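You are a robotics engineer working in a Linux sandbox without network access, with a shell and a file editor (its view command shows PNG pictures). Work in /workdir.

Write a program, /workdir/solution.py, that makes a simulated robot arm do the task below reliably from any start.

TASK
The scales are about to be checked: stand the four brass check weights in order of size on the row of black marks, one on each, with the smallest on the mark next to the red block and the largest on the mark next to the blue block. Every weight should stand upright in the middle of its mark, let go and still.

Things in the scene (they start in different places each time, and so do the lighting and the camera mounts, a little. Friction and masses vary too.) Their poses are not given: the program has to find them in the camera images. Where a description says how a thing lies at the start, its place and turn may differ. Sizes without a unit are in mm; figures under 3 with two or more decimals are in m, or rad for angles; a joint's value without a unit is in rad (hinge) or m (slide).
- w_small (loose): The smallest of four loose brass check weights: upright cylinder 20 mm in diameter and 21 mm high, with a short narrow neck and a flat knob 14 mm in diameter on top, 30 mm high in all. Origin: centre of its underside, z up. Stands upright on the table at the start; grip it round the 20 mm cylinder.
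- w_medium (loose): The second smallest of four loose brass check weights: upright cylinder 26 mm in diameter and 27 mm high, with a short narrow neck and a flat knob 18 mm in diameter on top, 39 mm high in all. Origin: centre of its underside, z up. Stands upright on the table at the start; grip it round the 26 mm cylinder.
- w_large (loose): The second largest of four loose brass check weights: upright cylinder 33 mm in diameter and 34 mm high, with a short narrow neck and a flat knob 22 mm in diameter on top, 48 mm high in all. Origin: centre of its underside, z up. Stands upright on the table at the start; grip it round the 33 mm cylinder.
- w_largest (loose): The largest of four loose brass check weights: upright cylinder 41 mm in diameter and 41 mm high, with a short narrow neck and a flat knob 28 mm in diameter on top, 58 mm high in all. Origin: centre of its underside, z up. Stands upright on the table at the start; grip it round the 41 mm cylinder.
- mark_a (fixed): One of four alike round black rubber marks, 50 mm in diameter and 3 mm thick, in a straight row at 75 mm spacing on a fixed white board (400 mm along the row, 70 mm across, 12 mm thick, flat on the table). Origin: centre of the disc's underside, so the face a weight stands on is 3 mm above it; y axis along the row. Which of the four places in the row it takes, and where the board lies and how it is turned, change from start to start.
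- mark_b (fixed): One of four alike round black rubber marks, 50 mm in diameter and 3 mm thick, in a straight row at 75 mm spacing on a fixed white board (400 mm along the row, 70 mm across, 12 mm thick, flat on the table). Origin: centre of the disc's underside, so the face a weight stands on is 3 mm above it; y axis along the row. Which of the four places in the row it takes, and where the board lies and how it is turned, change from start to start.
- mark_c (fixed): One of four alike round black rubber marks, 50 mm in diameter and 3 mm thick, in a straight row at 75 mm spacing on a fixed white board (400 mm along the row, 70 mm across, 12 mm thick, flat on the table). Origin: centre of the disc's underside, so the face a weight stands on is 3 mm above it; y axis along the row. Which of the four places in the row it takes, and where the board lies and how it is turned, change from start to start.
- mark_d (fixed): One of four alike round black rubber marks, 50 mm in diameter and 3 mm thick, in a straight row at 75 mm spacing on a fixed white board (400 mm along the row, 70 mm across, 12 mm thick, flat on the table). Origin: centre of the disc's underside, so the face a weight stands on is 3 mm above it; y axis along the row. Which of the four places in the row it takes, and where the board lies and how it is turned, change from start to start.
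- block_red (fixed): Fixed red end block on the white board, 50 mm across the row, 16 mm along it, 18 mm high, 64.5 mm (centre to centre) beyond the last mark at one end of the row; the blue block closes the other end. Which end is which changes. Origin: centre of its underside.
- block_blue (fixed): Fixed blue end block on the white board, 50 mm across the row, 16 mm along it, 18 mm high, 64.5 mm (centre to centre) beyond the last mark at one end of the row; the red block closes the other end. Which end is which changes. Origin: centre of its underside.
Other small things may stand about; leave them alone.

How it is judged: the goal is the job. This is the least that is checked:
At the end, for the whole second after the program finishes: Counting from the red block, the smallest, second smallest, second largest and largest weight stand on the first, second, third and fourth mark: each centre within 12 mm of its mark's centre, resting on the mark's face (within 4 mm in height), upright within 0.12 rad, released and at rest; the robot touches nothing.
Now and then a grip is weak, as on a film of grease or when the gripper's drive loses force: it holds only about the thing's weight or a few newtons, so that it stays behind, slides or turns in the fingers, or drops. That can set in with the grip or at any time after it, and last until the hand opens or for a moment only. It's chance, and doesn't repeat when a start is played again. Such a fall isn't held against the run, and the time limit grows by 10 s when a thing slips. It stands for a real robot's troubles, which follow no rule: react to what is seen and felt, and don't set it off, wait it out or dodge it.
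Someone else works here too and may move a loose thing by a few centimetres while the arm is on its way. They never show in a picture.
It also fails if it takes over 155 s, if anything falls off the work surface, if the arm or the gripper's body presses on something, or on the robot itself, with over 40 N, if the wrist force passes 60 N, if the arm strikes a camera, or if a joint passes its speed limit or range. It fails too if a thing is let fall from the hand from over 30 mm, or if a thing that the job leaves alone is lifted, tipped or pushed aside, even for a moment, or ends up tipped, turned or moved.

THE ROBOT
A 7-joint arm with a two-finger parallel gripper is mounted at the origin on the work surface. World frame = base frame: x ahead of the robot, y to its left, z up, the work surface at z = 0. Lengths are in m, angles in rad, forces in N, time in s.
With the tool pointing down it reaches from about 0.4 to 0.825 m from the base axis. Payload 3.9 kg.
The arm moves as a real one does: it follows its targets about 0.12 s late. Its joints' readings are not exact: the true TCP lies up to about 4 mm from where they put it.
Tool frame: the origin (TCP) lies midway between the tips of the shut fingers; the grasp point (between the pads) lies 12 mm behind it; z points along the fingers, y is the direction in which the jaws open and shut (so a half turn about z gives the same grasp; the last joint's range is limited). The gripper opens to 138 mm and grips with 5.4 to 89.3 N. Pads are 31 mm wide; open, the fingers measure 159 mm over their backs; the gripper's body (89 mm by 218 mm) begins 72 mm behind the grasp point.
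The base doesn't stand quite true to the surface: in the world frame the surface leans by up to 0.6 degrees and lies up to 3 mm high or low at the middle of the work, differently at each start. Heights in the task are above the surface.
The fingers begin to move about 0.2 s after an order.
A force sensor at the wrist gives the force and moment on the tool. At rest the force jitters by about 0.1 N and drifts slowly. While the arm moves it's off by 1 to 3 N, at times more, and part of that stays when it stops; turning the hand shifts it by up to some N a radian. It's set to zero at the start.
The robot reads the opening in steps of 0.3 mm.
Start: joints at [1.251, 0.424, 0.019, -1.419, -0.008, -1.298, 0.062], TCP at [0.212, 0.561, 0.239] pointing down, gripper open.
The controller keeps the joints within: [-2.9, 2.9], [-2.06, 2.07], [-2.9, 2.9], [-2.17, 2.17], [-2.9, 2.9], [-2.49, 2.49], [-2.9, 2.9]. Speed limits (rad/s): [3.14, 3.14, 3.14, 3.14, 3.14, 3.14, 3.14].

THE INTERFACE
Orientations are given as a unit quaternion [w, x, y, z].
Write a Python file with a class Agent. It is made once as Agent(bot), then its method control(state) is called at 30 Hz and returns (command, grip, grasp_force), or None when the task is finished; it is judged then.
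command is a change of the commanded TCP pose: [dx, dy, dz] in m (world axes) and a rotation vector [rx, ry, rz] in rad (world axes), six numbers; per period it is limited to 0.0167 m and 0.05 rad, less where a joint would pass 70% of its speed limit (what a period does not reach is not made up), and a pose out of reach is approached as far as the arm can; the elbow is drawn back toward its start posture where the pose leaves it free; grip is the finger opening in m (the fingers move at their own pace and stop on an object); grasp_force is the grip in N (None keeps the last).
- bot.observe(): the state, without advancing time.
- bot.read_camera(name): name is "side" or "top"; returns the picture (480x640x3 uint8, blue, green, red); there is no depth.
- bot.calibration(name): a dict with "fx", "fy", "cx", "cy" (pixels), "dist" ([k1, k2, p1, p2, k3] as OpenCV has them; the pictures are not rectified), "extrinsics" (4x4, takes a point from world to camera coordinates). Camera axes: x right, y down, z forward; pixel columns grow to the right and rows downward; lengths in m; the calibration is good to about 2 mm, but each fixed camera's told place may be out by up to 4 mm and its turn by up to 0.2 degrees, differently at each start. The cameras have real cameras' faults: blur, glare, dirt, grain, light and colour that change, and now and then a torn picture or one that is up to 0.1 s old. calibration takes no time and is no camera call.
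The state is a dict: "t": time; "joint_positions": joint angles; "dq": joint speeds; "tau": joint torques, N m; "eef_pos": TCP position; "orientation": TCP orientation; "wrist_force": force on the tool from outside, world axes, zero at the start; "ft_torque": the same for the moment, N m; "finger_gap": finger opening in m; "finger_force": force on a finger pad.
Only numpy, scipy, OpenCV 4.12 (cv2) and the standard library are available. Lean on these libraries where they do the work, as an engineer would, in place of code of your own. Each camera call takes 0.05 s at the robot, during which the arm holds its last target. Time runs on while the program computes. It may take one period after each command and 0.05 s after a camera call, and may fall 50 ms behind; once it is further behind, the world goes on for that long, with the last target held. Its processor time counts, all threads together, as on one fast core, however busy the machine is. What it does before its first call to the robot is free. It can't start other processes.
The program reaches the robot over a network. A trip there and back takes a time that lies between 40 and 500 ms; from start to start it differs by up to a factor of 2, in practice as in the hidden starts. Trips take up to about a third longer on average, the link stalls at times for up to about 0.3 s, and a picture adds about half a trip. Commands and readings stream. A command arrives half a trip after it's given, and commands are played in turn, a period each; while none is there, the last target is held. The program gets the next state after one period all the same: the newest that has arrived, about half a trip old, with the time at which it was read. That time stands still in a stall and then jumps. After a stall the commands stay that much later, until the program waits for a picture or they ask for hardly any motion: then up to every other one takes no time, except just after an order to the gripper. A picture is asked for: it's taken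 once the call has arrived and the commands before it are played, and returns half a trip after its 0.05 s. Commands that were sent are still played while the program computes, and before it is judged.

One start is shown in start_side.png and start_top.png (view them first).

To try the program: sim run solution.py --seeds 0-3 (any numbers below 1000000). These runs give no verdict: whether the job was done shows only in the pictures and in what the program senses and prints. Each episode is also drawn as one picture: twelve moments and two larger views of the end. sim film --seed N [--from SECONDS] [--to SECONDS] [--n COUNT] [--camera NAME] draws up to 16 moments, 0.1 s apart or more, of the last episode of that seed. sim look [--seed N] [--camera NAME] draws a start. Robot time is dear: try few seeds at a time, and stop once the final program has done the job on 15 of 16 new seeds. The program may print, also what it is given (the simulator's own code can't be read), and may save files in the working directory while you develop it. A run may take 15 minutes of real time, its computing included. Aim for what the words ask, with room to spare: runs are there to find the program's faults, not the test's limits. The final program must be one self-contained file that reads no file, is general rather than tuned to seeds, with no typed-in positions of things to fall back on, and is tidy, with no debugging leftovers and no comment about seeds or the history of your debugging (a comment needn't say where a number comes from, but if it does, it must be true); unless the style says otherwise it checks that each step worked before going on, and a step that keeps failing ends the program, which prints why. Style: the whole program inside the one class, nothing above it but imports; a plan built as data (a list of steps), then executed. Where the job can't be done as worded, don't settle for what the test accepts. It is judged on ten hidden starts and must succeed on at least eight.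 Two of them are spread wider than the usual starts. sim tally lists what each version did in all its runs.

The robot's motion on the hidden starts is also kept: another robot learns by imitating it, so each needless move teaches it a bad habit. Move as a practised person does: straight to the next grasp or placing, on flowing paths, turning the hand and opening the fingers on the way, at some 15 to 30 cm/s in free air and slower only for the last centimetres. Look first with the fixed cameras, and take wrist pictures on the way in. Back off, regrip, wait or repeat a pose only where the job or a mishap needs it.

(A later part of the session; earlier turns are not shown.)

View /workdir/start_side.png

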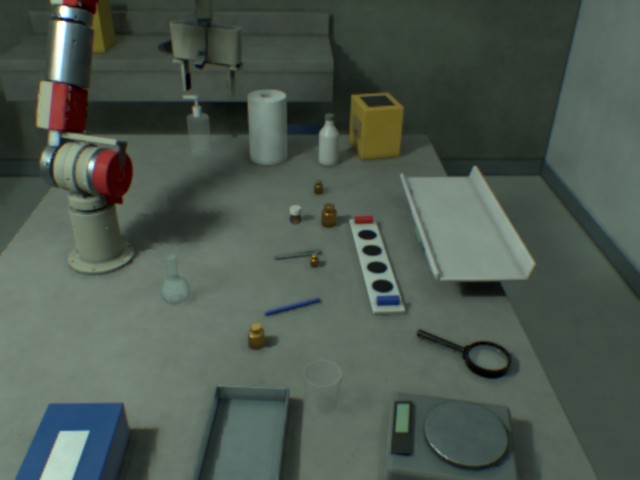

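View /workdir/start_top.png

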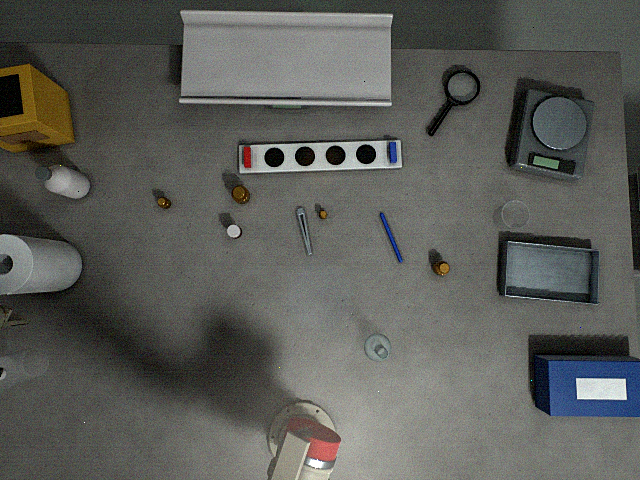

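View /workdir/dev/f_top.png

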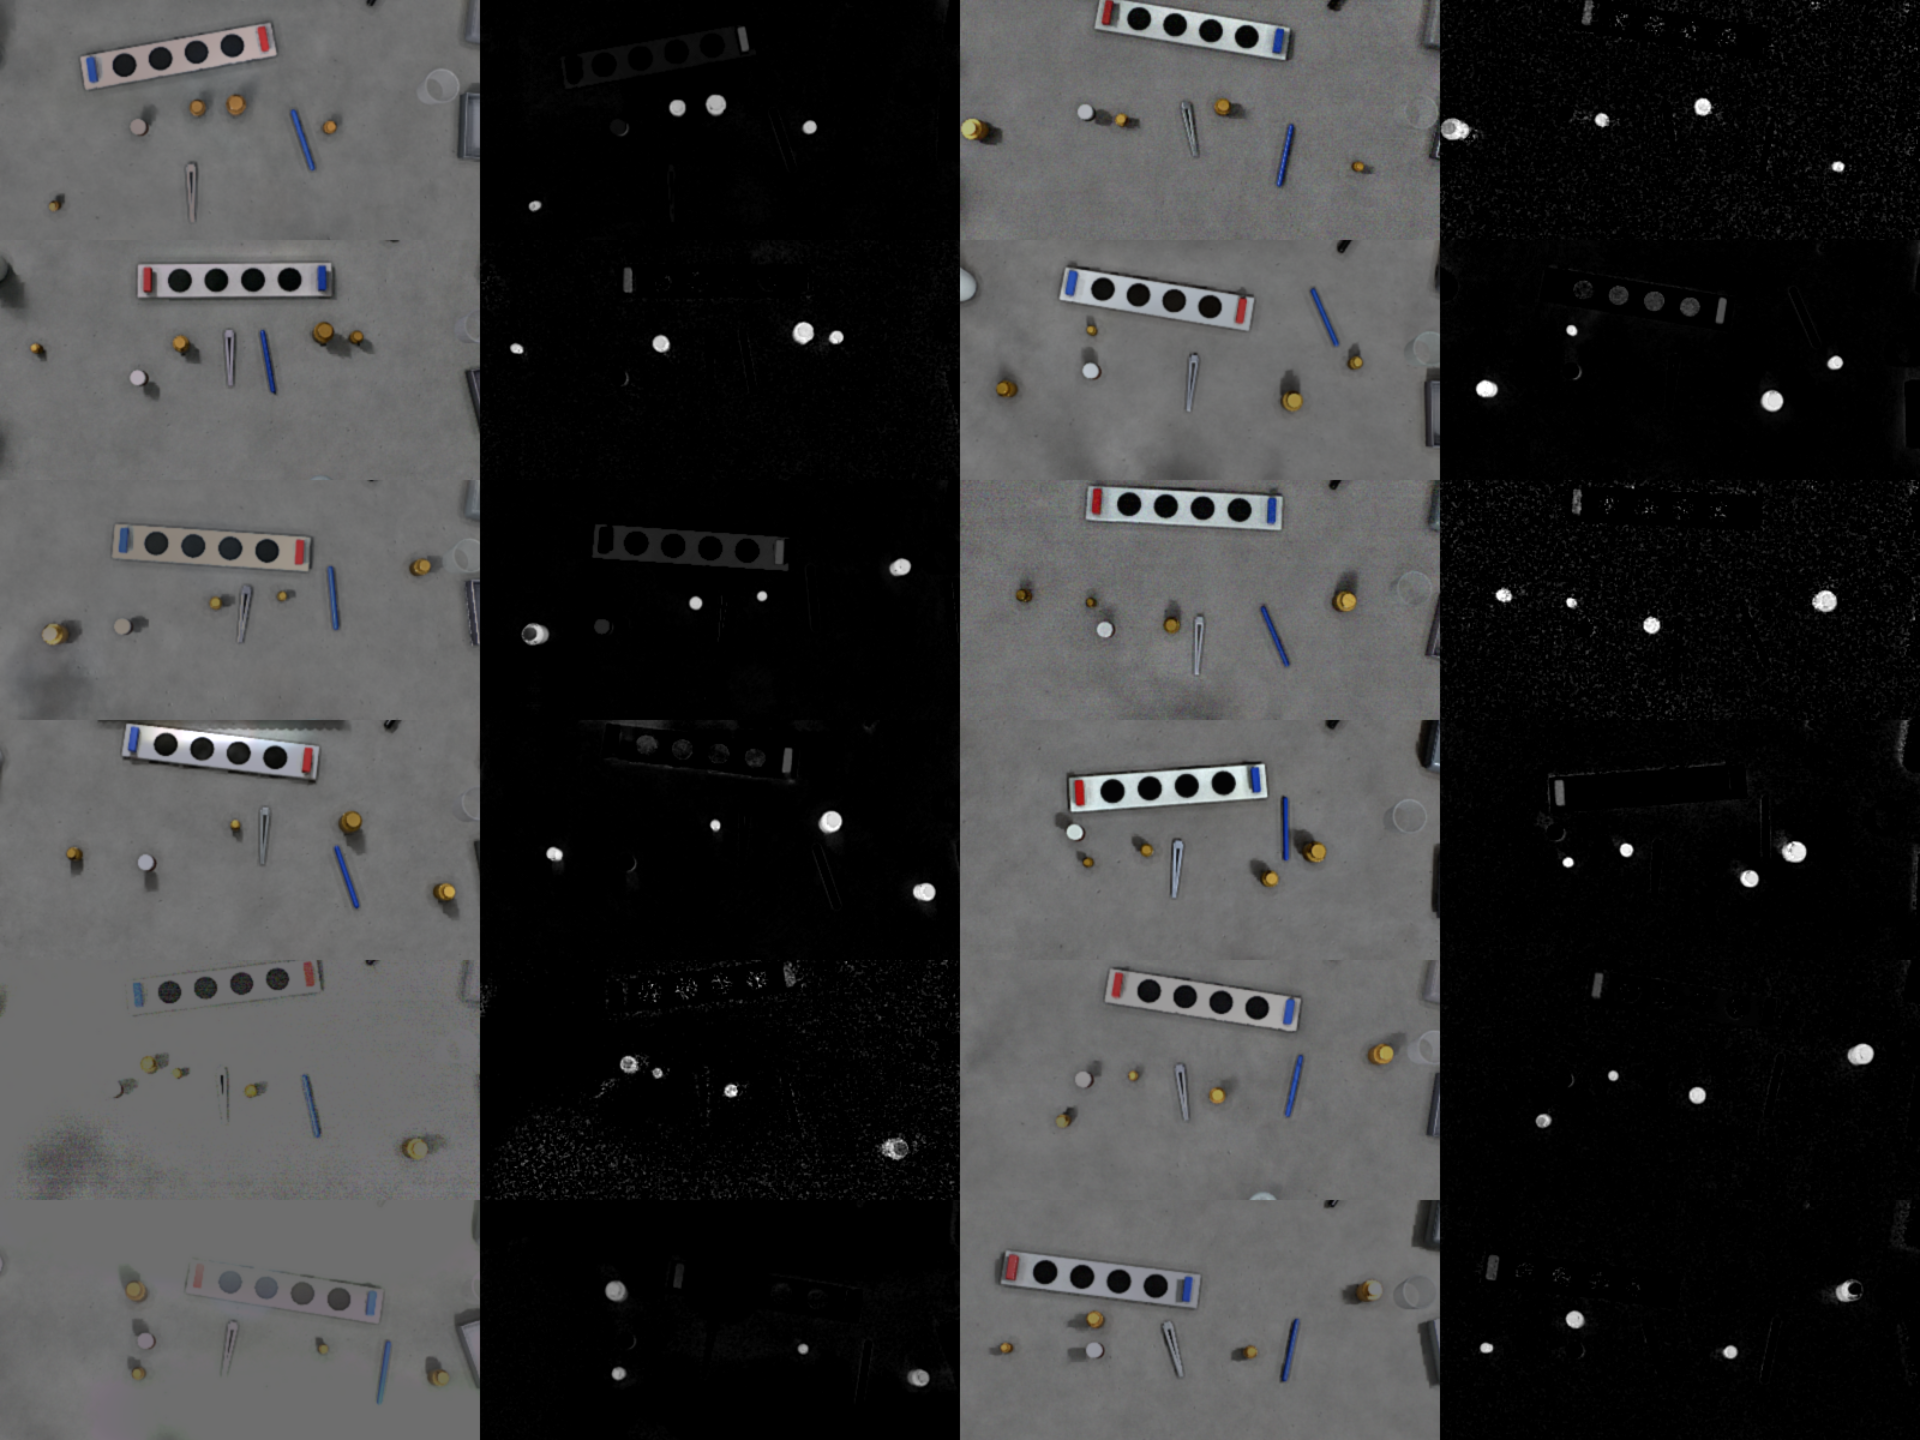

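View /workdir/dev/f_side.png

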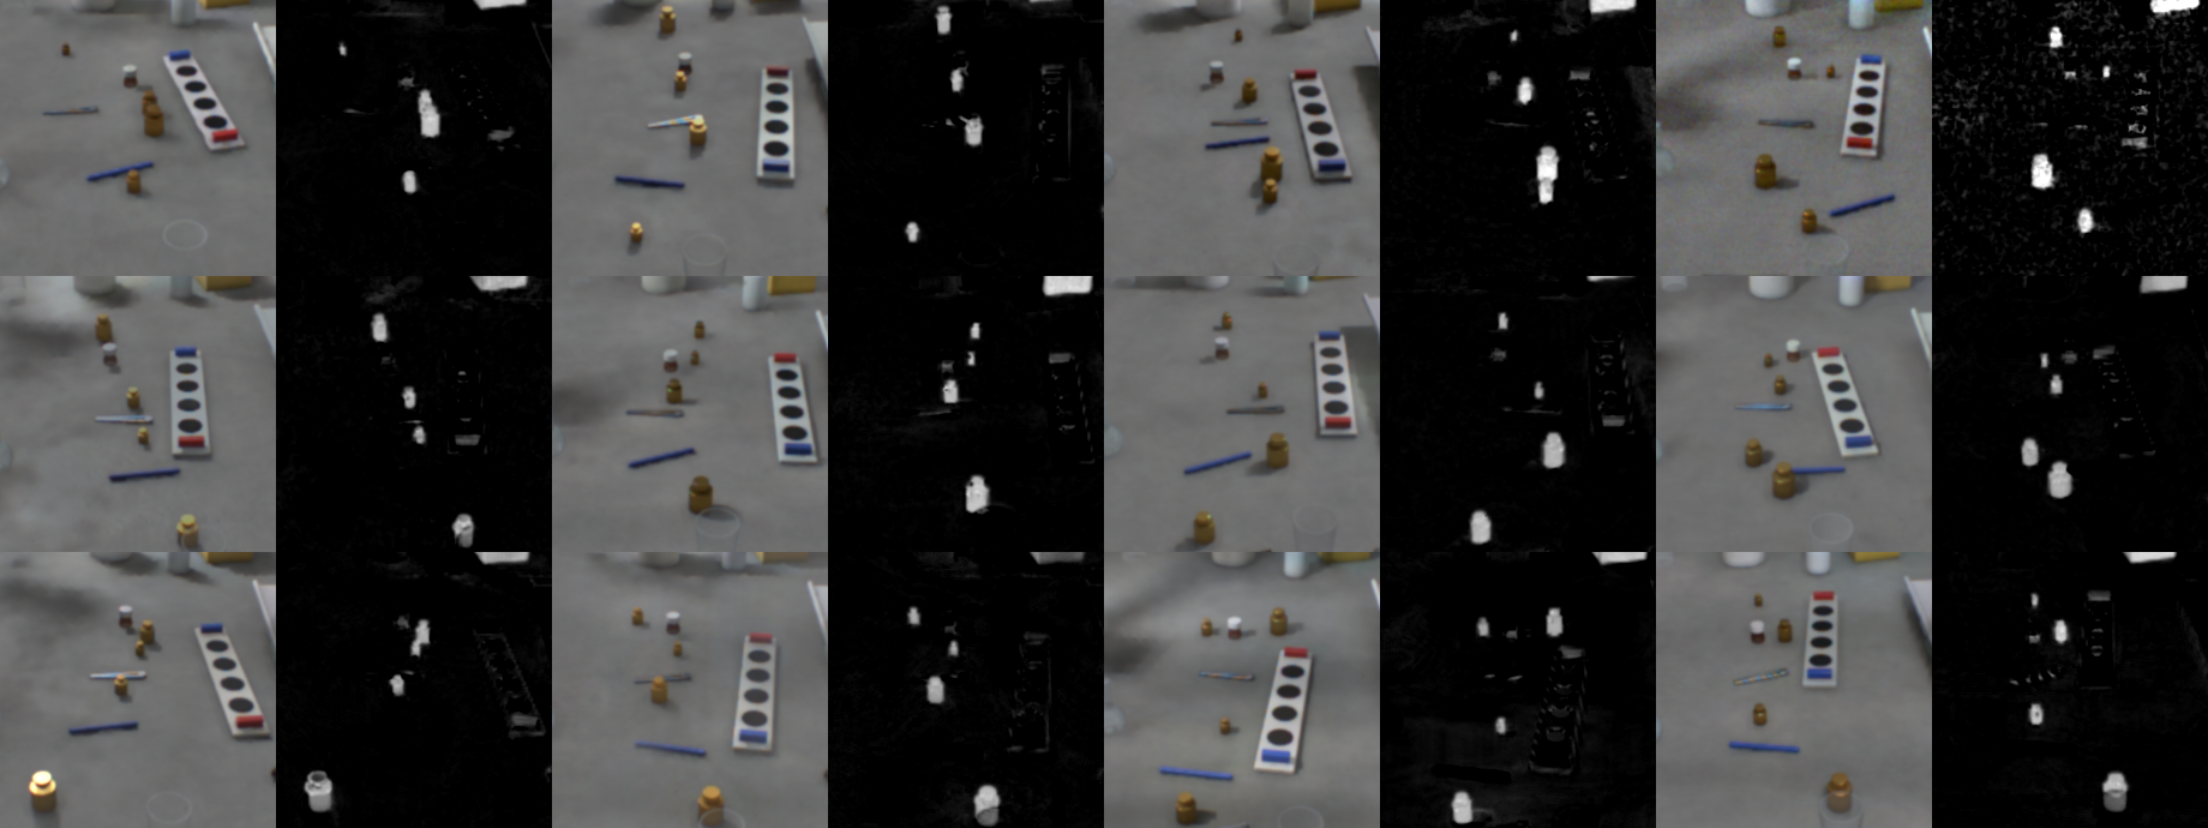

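```bash
cd /workdir; python3 -c "
import cv2,numpy as np
a=[cv2.imread(f'dev/looks/top_{i}.png')[60:360,60:580] for i in [9,11]+list(range(13,23))]
cv2.imwrite('dev/m.png',np.vstack([np.hstack(a[i:i+3]) for i in range(0,12,3)]))"
cat > dev/probe2.py <<'E'
import numpy as np, cv2, pickle
from scipy.spatial.transform import Rotation as R
class Agent:
    def __init__(s,bot):
        s.bot=bot; st=bot.observe(); s.p=st['eef_pos'].copy(); s.r=R.from_quat(st['orientation'],scalar_first=True); s.g=s.run(); s.log=[]; s.grip=.138; s.ims={}
    def go(s,p,r,T):
        p0,r0=s.p.copy(),s.r; rv=(r*r0.inv()).as_rotvec(); n=int(T*30)
        for i in range(1,n+1):
            u=i/n; u=u*u*(3-2*u); q=p0+(np.array(p)-p0)*u; rr=R.from_rotvec(rv*u)*r0
            c=np.r_[q-s.p,(rr*s.r.inv()).as_rotvec()]; s.p,s.r=q,rr; yield c
    def wait(s,n):
        for i in range(n): yield np.zeros(6)
    def snap(s,k):
        s.ims[k]=(s.bot.read_camera('side'),s.bot.read_camera('top'),s.bot.observe())
    def run(s):
        D=lambda a:R.from_euler('z',a)*R.from_euler('x',np.pi)
        s.snap(0); s.grip=.05
        yield from s.go([.43,.17,.10],D(0),2.4); yield from s.wait(15); s.snap(1)
        yield from s.go([.43,.17,.10],D(np.pi/2),1.8); yield from s.wait(10); s.snap(2)
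        s.grip=0.0
        yield from s.go([.43,.17,.012],D(np.pi/2),1.2); yield from s.wait(10)
        f0=s.st['wrist_force'][2]
        for i in range(100):
            if s.st['wrist_force'][2]-f0>3: break
            s.p=s.p+[0,0,-.0003]; yield np.array([0,0,-.0003,0,0,0])
        yield from s.wait(15); s.snap(3)
        s.grip=.05
        yield from s.go([.43,.17,.10],D(np.pi/2),.8); yield from s.wait(10)
        pickle.dump((s.log,s.ims,{c:s.bot.calibration(c) for c in('side','top')}),open('dev/p2.pkl','wb'))
    def control(s,st):
        s.st=st; s.log.append((st,s.p.copy(),s.grip))
        c=next(s.g,None)
        return None if c is None else (c,s.grip,20)
E
sim run dev/probe2.py --seeds 0; ls dev
python3 -c "
import pickle,numpy as np,cv2
np.set_printoptions(precision=4,suppress=True,linewidth=200)
L,I,C=pickle.load(open('dev/p2.pkl','rb'))
for s,p,g in L[::3]: print('%.2f'%s['t'],p,(s['eef_pos']-p)*1000,s['wrist_force'].round(1),g,'%.4f %.1f'%(s['finger_gap'],s['finger_force']),s['joint_positions'][6].round(2))
cv2.imwrite('dev/m2.png',np.vstack([np.hstack([cv2.resize(I[k][0][40:280,150:470],None,fx=2,fy=2,interpolation=cv2.INTER_CUBIC) for k in (1,2,3)]),np.hstack([I[k][1] for k in (1,2,3)])]))
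"
```

View /workdir/dev/m.png

View /workdir/dev/m2.png

```text
seed 0: ran (13.45 s)
  peaks (forces smoothed over 0.04 s; joint_speed as a share of its limit): {'wrist_N': 23.39, 'joint_speed': 0.38}
seed 0 drawn, picture: /workdir/pics/film_2_0.png
1 run
f_side.png
f_top.png
feat.py
looks
m.png
p2.pkl
probe2.py
0.00 [0.2064 0.565  0.238 ] [0. 0. 0.] [0. 0. 0.] 0.138 0.1374 0.0 0.06
0.68 [0.2075 0.563  0.2373] [-1.0863  2.1067  0.8264] [-0.  -0.   0.1] 0.05 0.1374 0.0 0.06
0.78 [0.2108 0.5572 0.2353] [-4.364   7.8807  2.8422] [-0.1 -0.1 -0.1] 0.05 0.1374 0.0 0.06
0.88 [0.216  0.548  0.2321] [-9.5684 17.0834  6.0617] [ 0.1  0.1 -0.1] 0.05 0.1374 0.0 0.06
0.97 [0.2229 0.5357 0.2278] [-15.846   29.2531  11.6585] [-2.6  0.2 -0.5] 0.05 0.1364 0.0 0.06
1.07 [0.2314 0.5207 0.2226] [-17.7631  38.2399  16.4127] [-0.4  1.4  0.8] 0.05 0.1168 0.0 0.07
1.18 [0.2413 0.5032 0.2165] [-20.4096  44.0564  18.047 ] [ 0.  -0.4  0.1] 0.05 0.0902 0.0 0.08
1.27 [0.2523 0.4838 0.2097] [-23.7619  49.9075  19.835 ] [-0.9  0.2 -0. ] 0.05 0.0633 0.0 0.1
1.38 [0.2644 0.4626 0.2023] [-26.7934  55.7953  21.9736] [-0.2  2.  -1.2] 0.05 0.0515 0.0 0.11
1.48 [0.2771 0.44   0.1944] [-29.5991  61.0425  23.9335] [0.  0.7 0.5] 0.05 0.0502 0.0 0.13
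1.57 [0.2905 0.4164 0.1861] [-31.8074  65.2593  25.5356] [-0.8  0.8 -0.1] 0.05 0.0502 0.0 0.15
1.68 [0.3042 0.3921 0.1776] [-33.451   68.4478  26.7577] [-0.2 -0.6 -0.1] 0.05 0.0499 0.0 0.17
1.77 [0.3182 0.3675 0.169 ] [-34.5086  70.5998  27.6072] [-0.5  1.7 -0.7] 0.05 0.0499 0.0 0.19
1.87 [0.3321 0.3429 0.1604] [-36.1235  73.6986  28.7639] [ 1.1 -0.3  0.1] 0.05 0.0499 0.0 0.21
1.98 [0.3459 0.3186 0.1519] [-34.8815  71.7703  28.1554] [ 0.2 -1.2  0. ] 0.05 0.0499 0.0 0.23
2.08 [0.3592 0.295  0.1437] [-34.2011  70.7865  27.8532] [ 0.3 -0.2 -0.4] 0.05 0.0499 0.0 0.24
2.17 [0.372  0.2724 0.1358] [-32.9468  68.7589  27.179 ] [-1.2 -0.1 -0.1] 0.05 0.0499 0.0 0.26
2.27 [0.384  0.2512 0.1284] [-31.0801  65.8134  27.2379] [1.8 0.6 0.6] 0.05 0.0499 0.0 0.27
2.38 [0.3951 0.2317 0.1216] [-28.3551  61.9809  27.8313] [-0.9 -1.   0.5] 0.05 0.0499 0.0 0.27
2.48 [0.4049 0.2143 0.1155] [-25.3164  56.9139  26.4478] [-0.5  0.1 -0.2] 0.05 0.0499 0.0 0.28
2.58 [0.4134 0.1993 0.1102] [-21.6641  50.7497  24.3948] [-0.2 -0.8  0.4] 0.05 0.0499 0.0 0.28
2.67 [0.4204 0.187  0.1059] [-17.388   43.3411  21.8694] [ 1.1 -0.2 -0.7] 0.05 0.0499 0.0 0.29
2.77 [0.4256 0.1778 0.1027] [-12.2668  34.3171  18.9601] [ 1.8  0.2 -2.1] 0.05 0.0499 0.0 0.29
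2.88 [0.4289 0.172  0.1007] [-6.1604 23.2169 15.691 ] [ 1.1 -1.4 -0.2] 0.05 0.0499 0.0 0.29
2.98 [0.43 0.17 0.1 ] [ 0.247  10.6828 11.7681] [ 1.5 -2.   0.3] 0.05 0.0499 0.0 0.29
3.08 [0.43 0.17 0.1 ] [3.8307 2.7983 6.7798] [1.  0.2 0.3] 0.05 0.0499 0.0 0.29
3.17 [0.43 0.17 0.1 ] [ 6.3092 -3.2052  3.5099] [ 0.6 -0.9 -1. ] 0.05 0.0499 0.0 0.3
3.27 [0.43 0.17 0.1 ] [ 7.1157 -6.0674  2.0412] [ 1.  -1.6  0.1] 0.05 0.0499 0.0 0.3
3.38 [0.43 0.17 0.1 ] [ 6.4007 -4.3921  1.1462] [ 0.2 -1.  -0.2] 0.05 0.0499 0.0 0.3
3.48 [0.43 0.17 0.1 ] [ 5.7386 -3.2006  0.3627] [ 0.4 -0.4 -0.1] 0.05 0.0499 0.0 0.31
4.24 [0.43 0.17 0.1 ] [ 5.9519 -3.9271  0.252 ] [ 0.5 -0.5  0.1] 0.05 0.0499 0.0 0.31
4.34 [0.43 0.17 0.1 ] [ 6.008  -3.948   0.3922] [ 0.5 -0.5 -0.2] 0.05 0.0499 0.0 0.31
4.44 [0.43 0.17 0.1 ] [ 6.1129 -3.8474  0.5187] [ 0.6 -0.6 -0.3] 0.05 0.0499 0.0 0.31
4.54 [0.43 0.17 0.1 ] [ 6.1333 -3.6714  0.5316] [ 0.9  0.  -0.3] 0.05 0.0499 0.0 0.3
4.64 [0.43 0.17 0.1 ] [ 5.9177 -3.8255  0.4196] [ 1.1 -0.5 -0.2] 0.05 0.0499 0.0 0.27
4.74 [0.43 0.17 0.1 ] [ 5.9053 -3.8401  0.4282] [ 0.6 -1.1  0.2] 0.05 0.0499 0.0 0.22
4.84 [0.43 0.17 0.1 ] [ 5.9163 -3.8592  0.4431] [ 0.4 -0.7 -0.1] 0.05 0.0499 0.0 0.15
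4.94 [0.43 0.17 0.1 ] [ 5.9192 -3.8761  0.4552] [ 1.2 -0.2  0.6] 0.05 0.0499 0.0 0.06
5.04 [0.43 0.17 0.1 ] [ 5.9247 -3.8905  0.4704] [ 0.3 -0.9 -0.6] 0.05 0.0499 0.0 -0.03
5.14 [0.43 0.17 0.1 ] [ 5.9312 -3.9035  0.4858] [-1.4 -1.  -2.2] 0.05 0.0499 0.0 -0.14
5.24 [0.43 0.17 0.1 ] [ 5.9378 -3.9164  0.5023] [ 0.8 -1.3  0.2] 0.05 0.0499 0.0 -0.25
5.34 [0.43 0.17 0.1 ] [ 5.9432 -3.9335  0.5185] [ 0.2 -0.   0.1] 0.05 0.0499 0.0 -0.37
5.44 [0.43 0.17 0.1 ] [ 5.9529 -3.9465  0.5367] [-0.2 -0.1  0.3] 0.05 0.0499 0.0 -0.49
5.53 [0.43 0.17 0.1 ] [ 5.9602 -3.9557  0.5527] [ 0.4 -0.3  0.5] 0.05 0.0499 0.0 -0.6
5.64 [0.43 0.17 0.1 ] [ 5.9672 -3.9673  0.5698] [-0.9 -0.  -0.1] 0.05 0.0499 0.0 -0.72
5.74 [0.43 0.17 0.1 ] [ 5.9784 -3.9792  0.5852] [ 0.4 -0.5  0.9] 0.05 0.0499 0.0 -0.82
5.84 [0.43 0.17 0.1 ] [ 5.9834 -3.9889  0.5957] [ 0.4 -0.5 -0.6] 0.05 0.0499 0.0 -0.91
5.94 [0.43 0.17 0.1 ] [ 5.9882 -3.9927  0.6071] [0.5 0.1 0.2] 0.05 0.0499 0.0 -0.99
6.04 [0.43 0.17 0.1 ] [ 5.9934 -4.0001  0.6136] [0.2 0.  0.2] 0.05 0.0499 0.0 -1.05
6.14 [0.43 0.17 0.1 ] [ 5.9974 -4.0031  0.6185] [-0.6  0.2 -0.1] 0.05 0.0499 0.0 -1.09
6.24 [0.43 0.17 0.1 ] [ 6.0136 -3.9739  0.6142] [-0.5  0.2 -0.2] 0.05 0.0499 0.0 -1.1
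7.01 [0.43   0.17   0.0992] [ 4.8812 -4.2652  1.5991] [-0.4  0.1  0.1] 0.0 0.0499 0.0 -1.11
7.11 [0.43   0.17   0.0954] [ 4.8672 -4.2725  5.4284] [-0.6  0.4 -0.1] 0.0 0.0499 0.0 -1.11
7.21 [0.43   0.17   0.0889] [ 4.7115 -4.39   11.4389] [-0.7  0.3  0. ] 0.0 0.0499 0.0 -1.11
7.31 [0.43   0.17   0.0804] [ 5.0243 -4.2203 18.72  ] [-0.3  0.1 -0. ] 0.0 0.0499 0.0 -1.11
7.41 [0.43   0.17   0.0704] [ 7.0028 -3.2934 25.8314] [-0.9  0.4  0.5] 0.0 0.0371 0.0 -1.11
7.51 [0.43   0.17   0.0597] [10.4256 -1.69   31.8122] [0.1 0.8 0.7] 0.0 0.0118 0.0 -1.11
7.61 [0.43   0.17   0.0487] [ 9.5413 -2.0075 33.8115] [-0.6  0.1 -0.7] 0.0 0.0013 0.0 -1.11
7.71 [0.43   0.17   0.0381] [ 7.9872 -2.8221 33.6792] [-0.7  0.9 -0.1] 0.0 0.0003 0.0 -1.11
7.80 [0.43   0.17   0.0286] [ 7.2527 -3.1502 32.9767] [-0.1  0.8  0.1] 0.0 0.0003 0.0 -1.11
7.91 [0.43   0.17   0.0207] [ 6.6831 -3.4157 28.7794] [-0.6  1.5  0.8] 0.0 0.0003 0.0 -1.12
8.01 [0.43  0.17  0.015] [ 6.3726 -3.5581 23.8227] [-0.8 -0.5 -0.4] 0.0 0.0003 0.0 -1.12
8.11 [0.43   0.17   0.0122] [ 6.1854 -3.6443 17.109 ] [-0.4 -0.   0.3] 0.0 0.0003 0.0 -1.12
8.21 [0.43  0.17  0.012] [ 6.0646 -3.7057  9.4463] [-1.4  0.6  0.2] 0.0 0.0003 0.0 -1.12
8.31 [0.43  0.17  0.012] [ 5.983  -3.7463  3.8466] [-0.6 -0.2 -0.3] 0.0 0.0003 0.0 -1.12
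8.41 [0.43  0.17  0.012] [ 5.941  -3.7772  1.0901] [-0.6 -0.1 -0.2] 0.0 0.0003 0.0 -1.13
8.51 [0.43   0.17   0.0117] [ 6.0859 -3.7341  0.9146] [-0.3  0.4 -0.1] 0.0 0.0003 0.0 -1.13
8.61 [0.43   0.17   0.0108] [ 5.8283 -3.8571  1.6897] [-0.4 -0.2 -0.1] 0.0 0.0003 0.0 -1.13
8.71 [0.43   0.17   0.0099] [ 5.5606 -3.9786  2.4689] [-0.3 -0.2  0.2] 0.0 0.0003 0.0 -1.13
8.81 [0.43  0.17  0.009] [ 5.319  -4.0961  2.9177] [-0.3 -0.  -0.1] 0.0 0.0003 0.0 -1.13
8.91 [0.43   0.17   0.0081] [ 5.4114 -4.0419  2.9882] [-0.4 -0.2  0.1] 0.0 0.0003 0.0 -1.13
9.01 [0.43   0.17   0.0072] [ 5.4758 -4.0168  2.989 ] [-0.4 -0.   0.3] 0.0 0.0003 0.0 -1.14
9.10 [0.43   0.17   0.0063] [ 5.5412 -3.9852  3.0786] [-0.7 -0.  -0. ] 0.0 0.0003 0.0 -1.14
9.21 [0.43   0.17   0.0054] [ 5.6528 -3.9355  3.0421] [-0.8 -0.4 -0.2] 0.0 0.0003 0.0 -1.14
9.31 [0.43   0.17   0.0045] [ 5.7675 -3.8826  3.0863] [-0.4 -0.3  0. ] 0.0 0.0003 0.0 -1.14
9.41 [0.43   0.17   0.0036] [ 5.8846 -3.8264  3.1338] [-0.5  0.1  0.4] 0.0 0.0003 0.0 -1.14
9.45 [0.43   0.17   0.0027] [ 5.9339 -3.8039  3.6781] [-0.4  0.1  0.1] 0.0 0.0003 0.0 -1.14
9.61 [0.43   0.17   0.0018] [ 6.0926 -3.7361  3.4205] [-0.4 -0.   3.3] 0.0 0.0003 1.4 -1.14
9.71 [0.43   0.17   0.0018] [ 6.0801 -3.744   3.3286] [-1.1  0.3  9.1] 0.0 0.0003 5.0 -1.15
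9.81 [0.43   0.17   0.0018] [ 6.0728 -3.7502  3.2926] [-1.3  0.4 14.6] 0.0 0.0003 7.4 -1.15
9.91 [0.43   0.17   0.0018] [ 6.0645 -3.7552  3.2436] [-2.   0.6 20.9] 0.0 0.0003 10.5 -1.15
10.01 [0.43   0.17   0.0018] [ 6.0627 -3.7581  3.2334] [-2.2  0.7 22.6] 0.0 0.0003 11.3 -1.15
10.11 [0.43   0.17   0.0018] [ 6.0619 -3.7574  3.2332] [-2.1  0.8 22.6] 0.0 0.0003 11.2 -1.15
10.93 [0.43  0.17  0.006] [ 6.0494 -3.7632 -0.9944] [-1.3  1.1 23.3] 0.05 0.0003 11.6 -1.15
11.03 [0.43   0.17   0.0171] [  6.0517  -3.764  -12.1179] [-1.3  1.2 23.5] 0.05 0.0003 11.6 -1.15
11.12 [0.43   0.17   0.0329] [  6.0519  -3.761  -27.8437] [-1.1  0.9 23.1] 0.05 0.0003 11.5 -1.15
11.22 [0.43   0.17   0.0509] [  5.7661  -3.8906 -45.5654] [ 3.7  1.8 -0.9] 0.05 0.0007 0.0 -1.15
11.32 [0.43   0.17   0.0689] [ -2.0486  -7.4097 -56.403 ] [-4.6 -1.4 -0.7] 0.05 0.0194 0.0 -1.15
11.43 [0.43   0.17   0.0847] [  0.911   -5.9898 -56.7236] [-0.3 -1.8 -2.8] 0.05 0.0433 0.0 -1.15
11.52 [0.43   0.17   0.0958] [  1.9909  -4.9052 -51.5194] [-0.6 -0.4 -1.2] 0.05 0.0489 0.0 -1.15
11.62 [0.43 0.17 0.1 ] [  1.9517  -4.7609 -36.5641] [-0.8 -0.8  1.1] 0.05 0.0499 0.0 -1.15
11.72 [0.43 0.17 0.1 ] [  2.2641  -4.5968 -20.9539] [-0.  -0.8  1.7] 0.05 0.0499 0.0 -1.15
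11.82 [0.43 0.17 0.1 ] [ 2.5813 -4.5634 -9.6077] [-1.6 -0.5  1. ] 0.05 0.0499 0.0 -1.15
11.93 [0.43 0.17 0.1 ] [ 3.9578 -4.2597 -3.5503] [ 0.4 -0.4  0.8] 0.05 0.0499 0.0 -1.15
```

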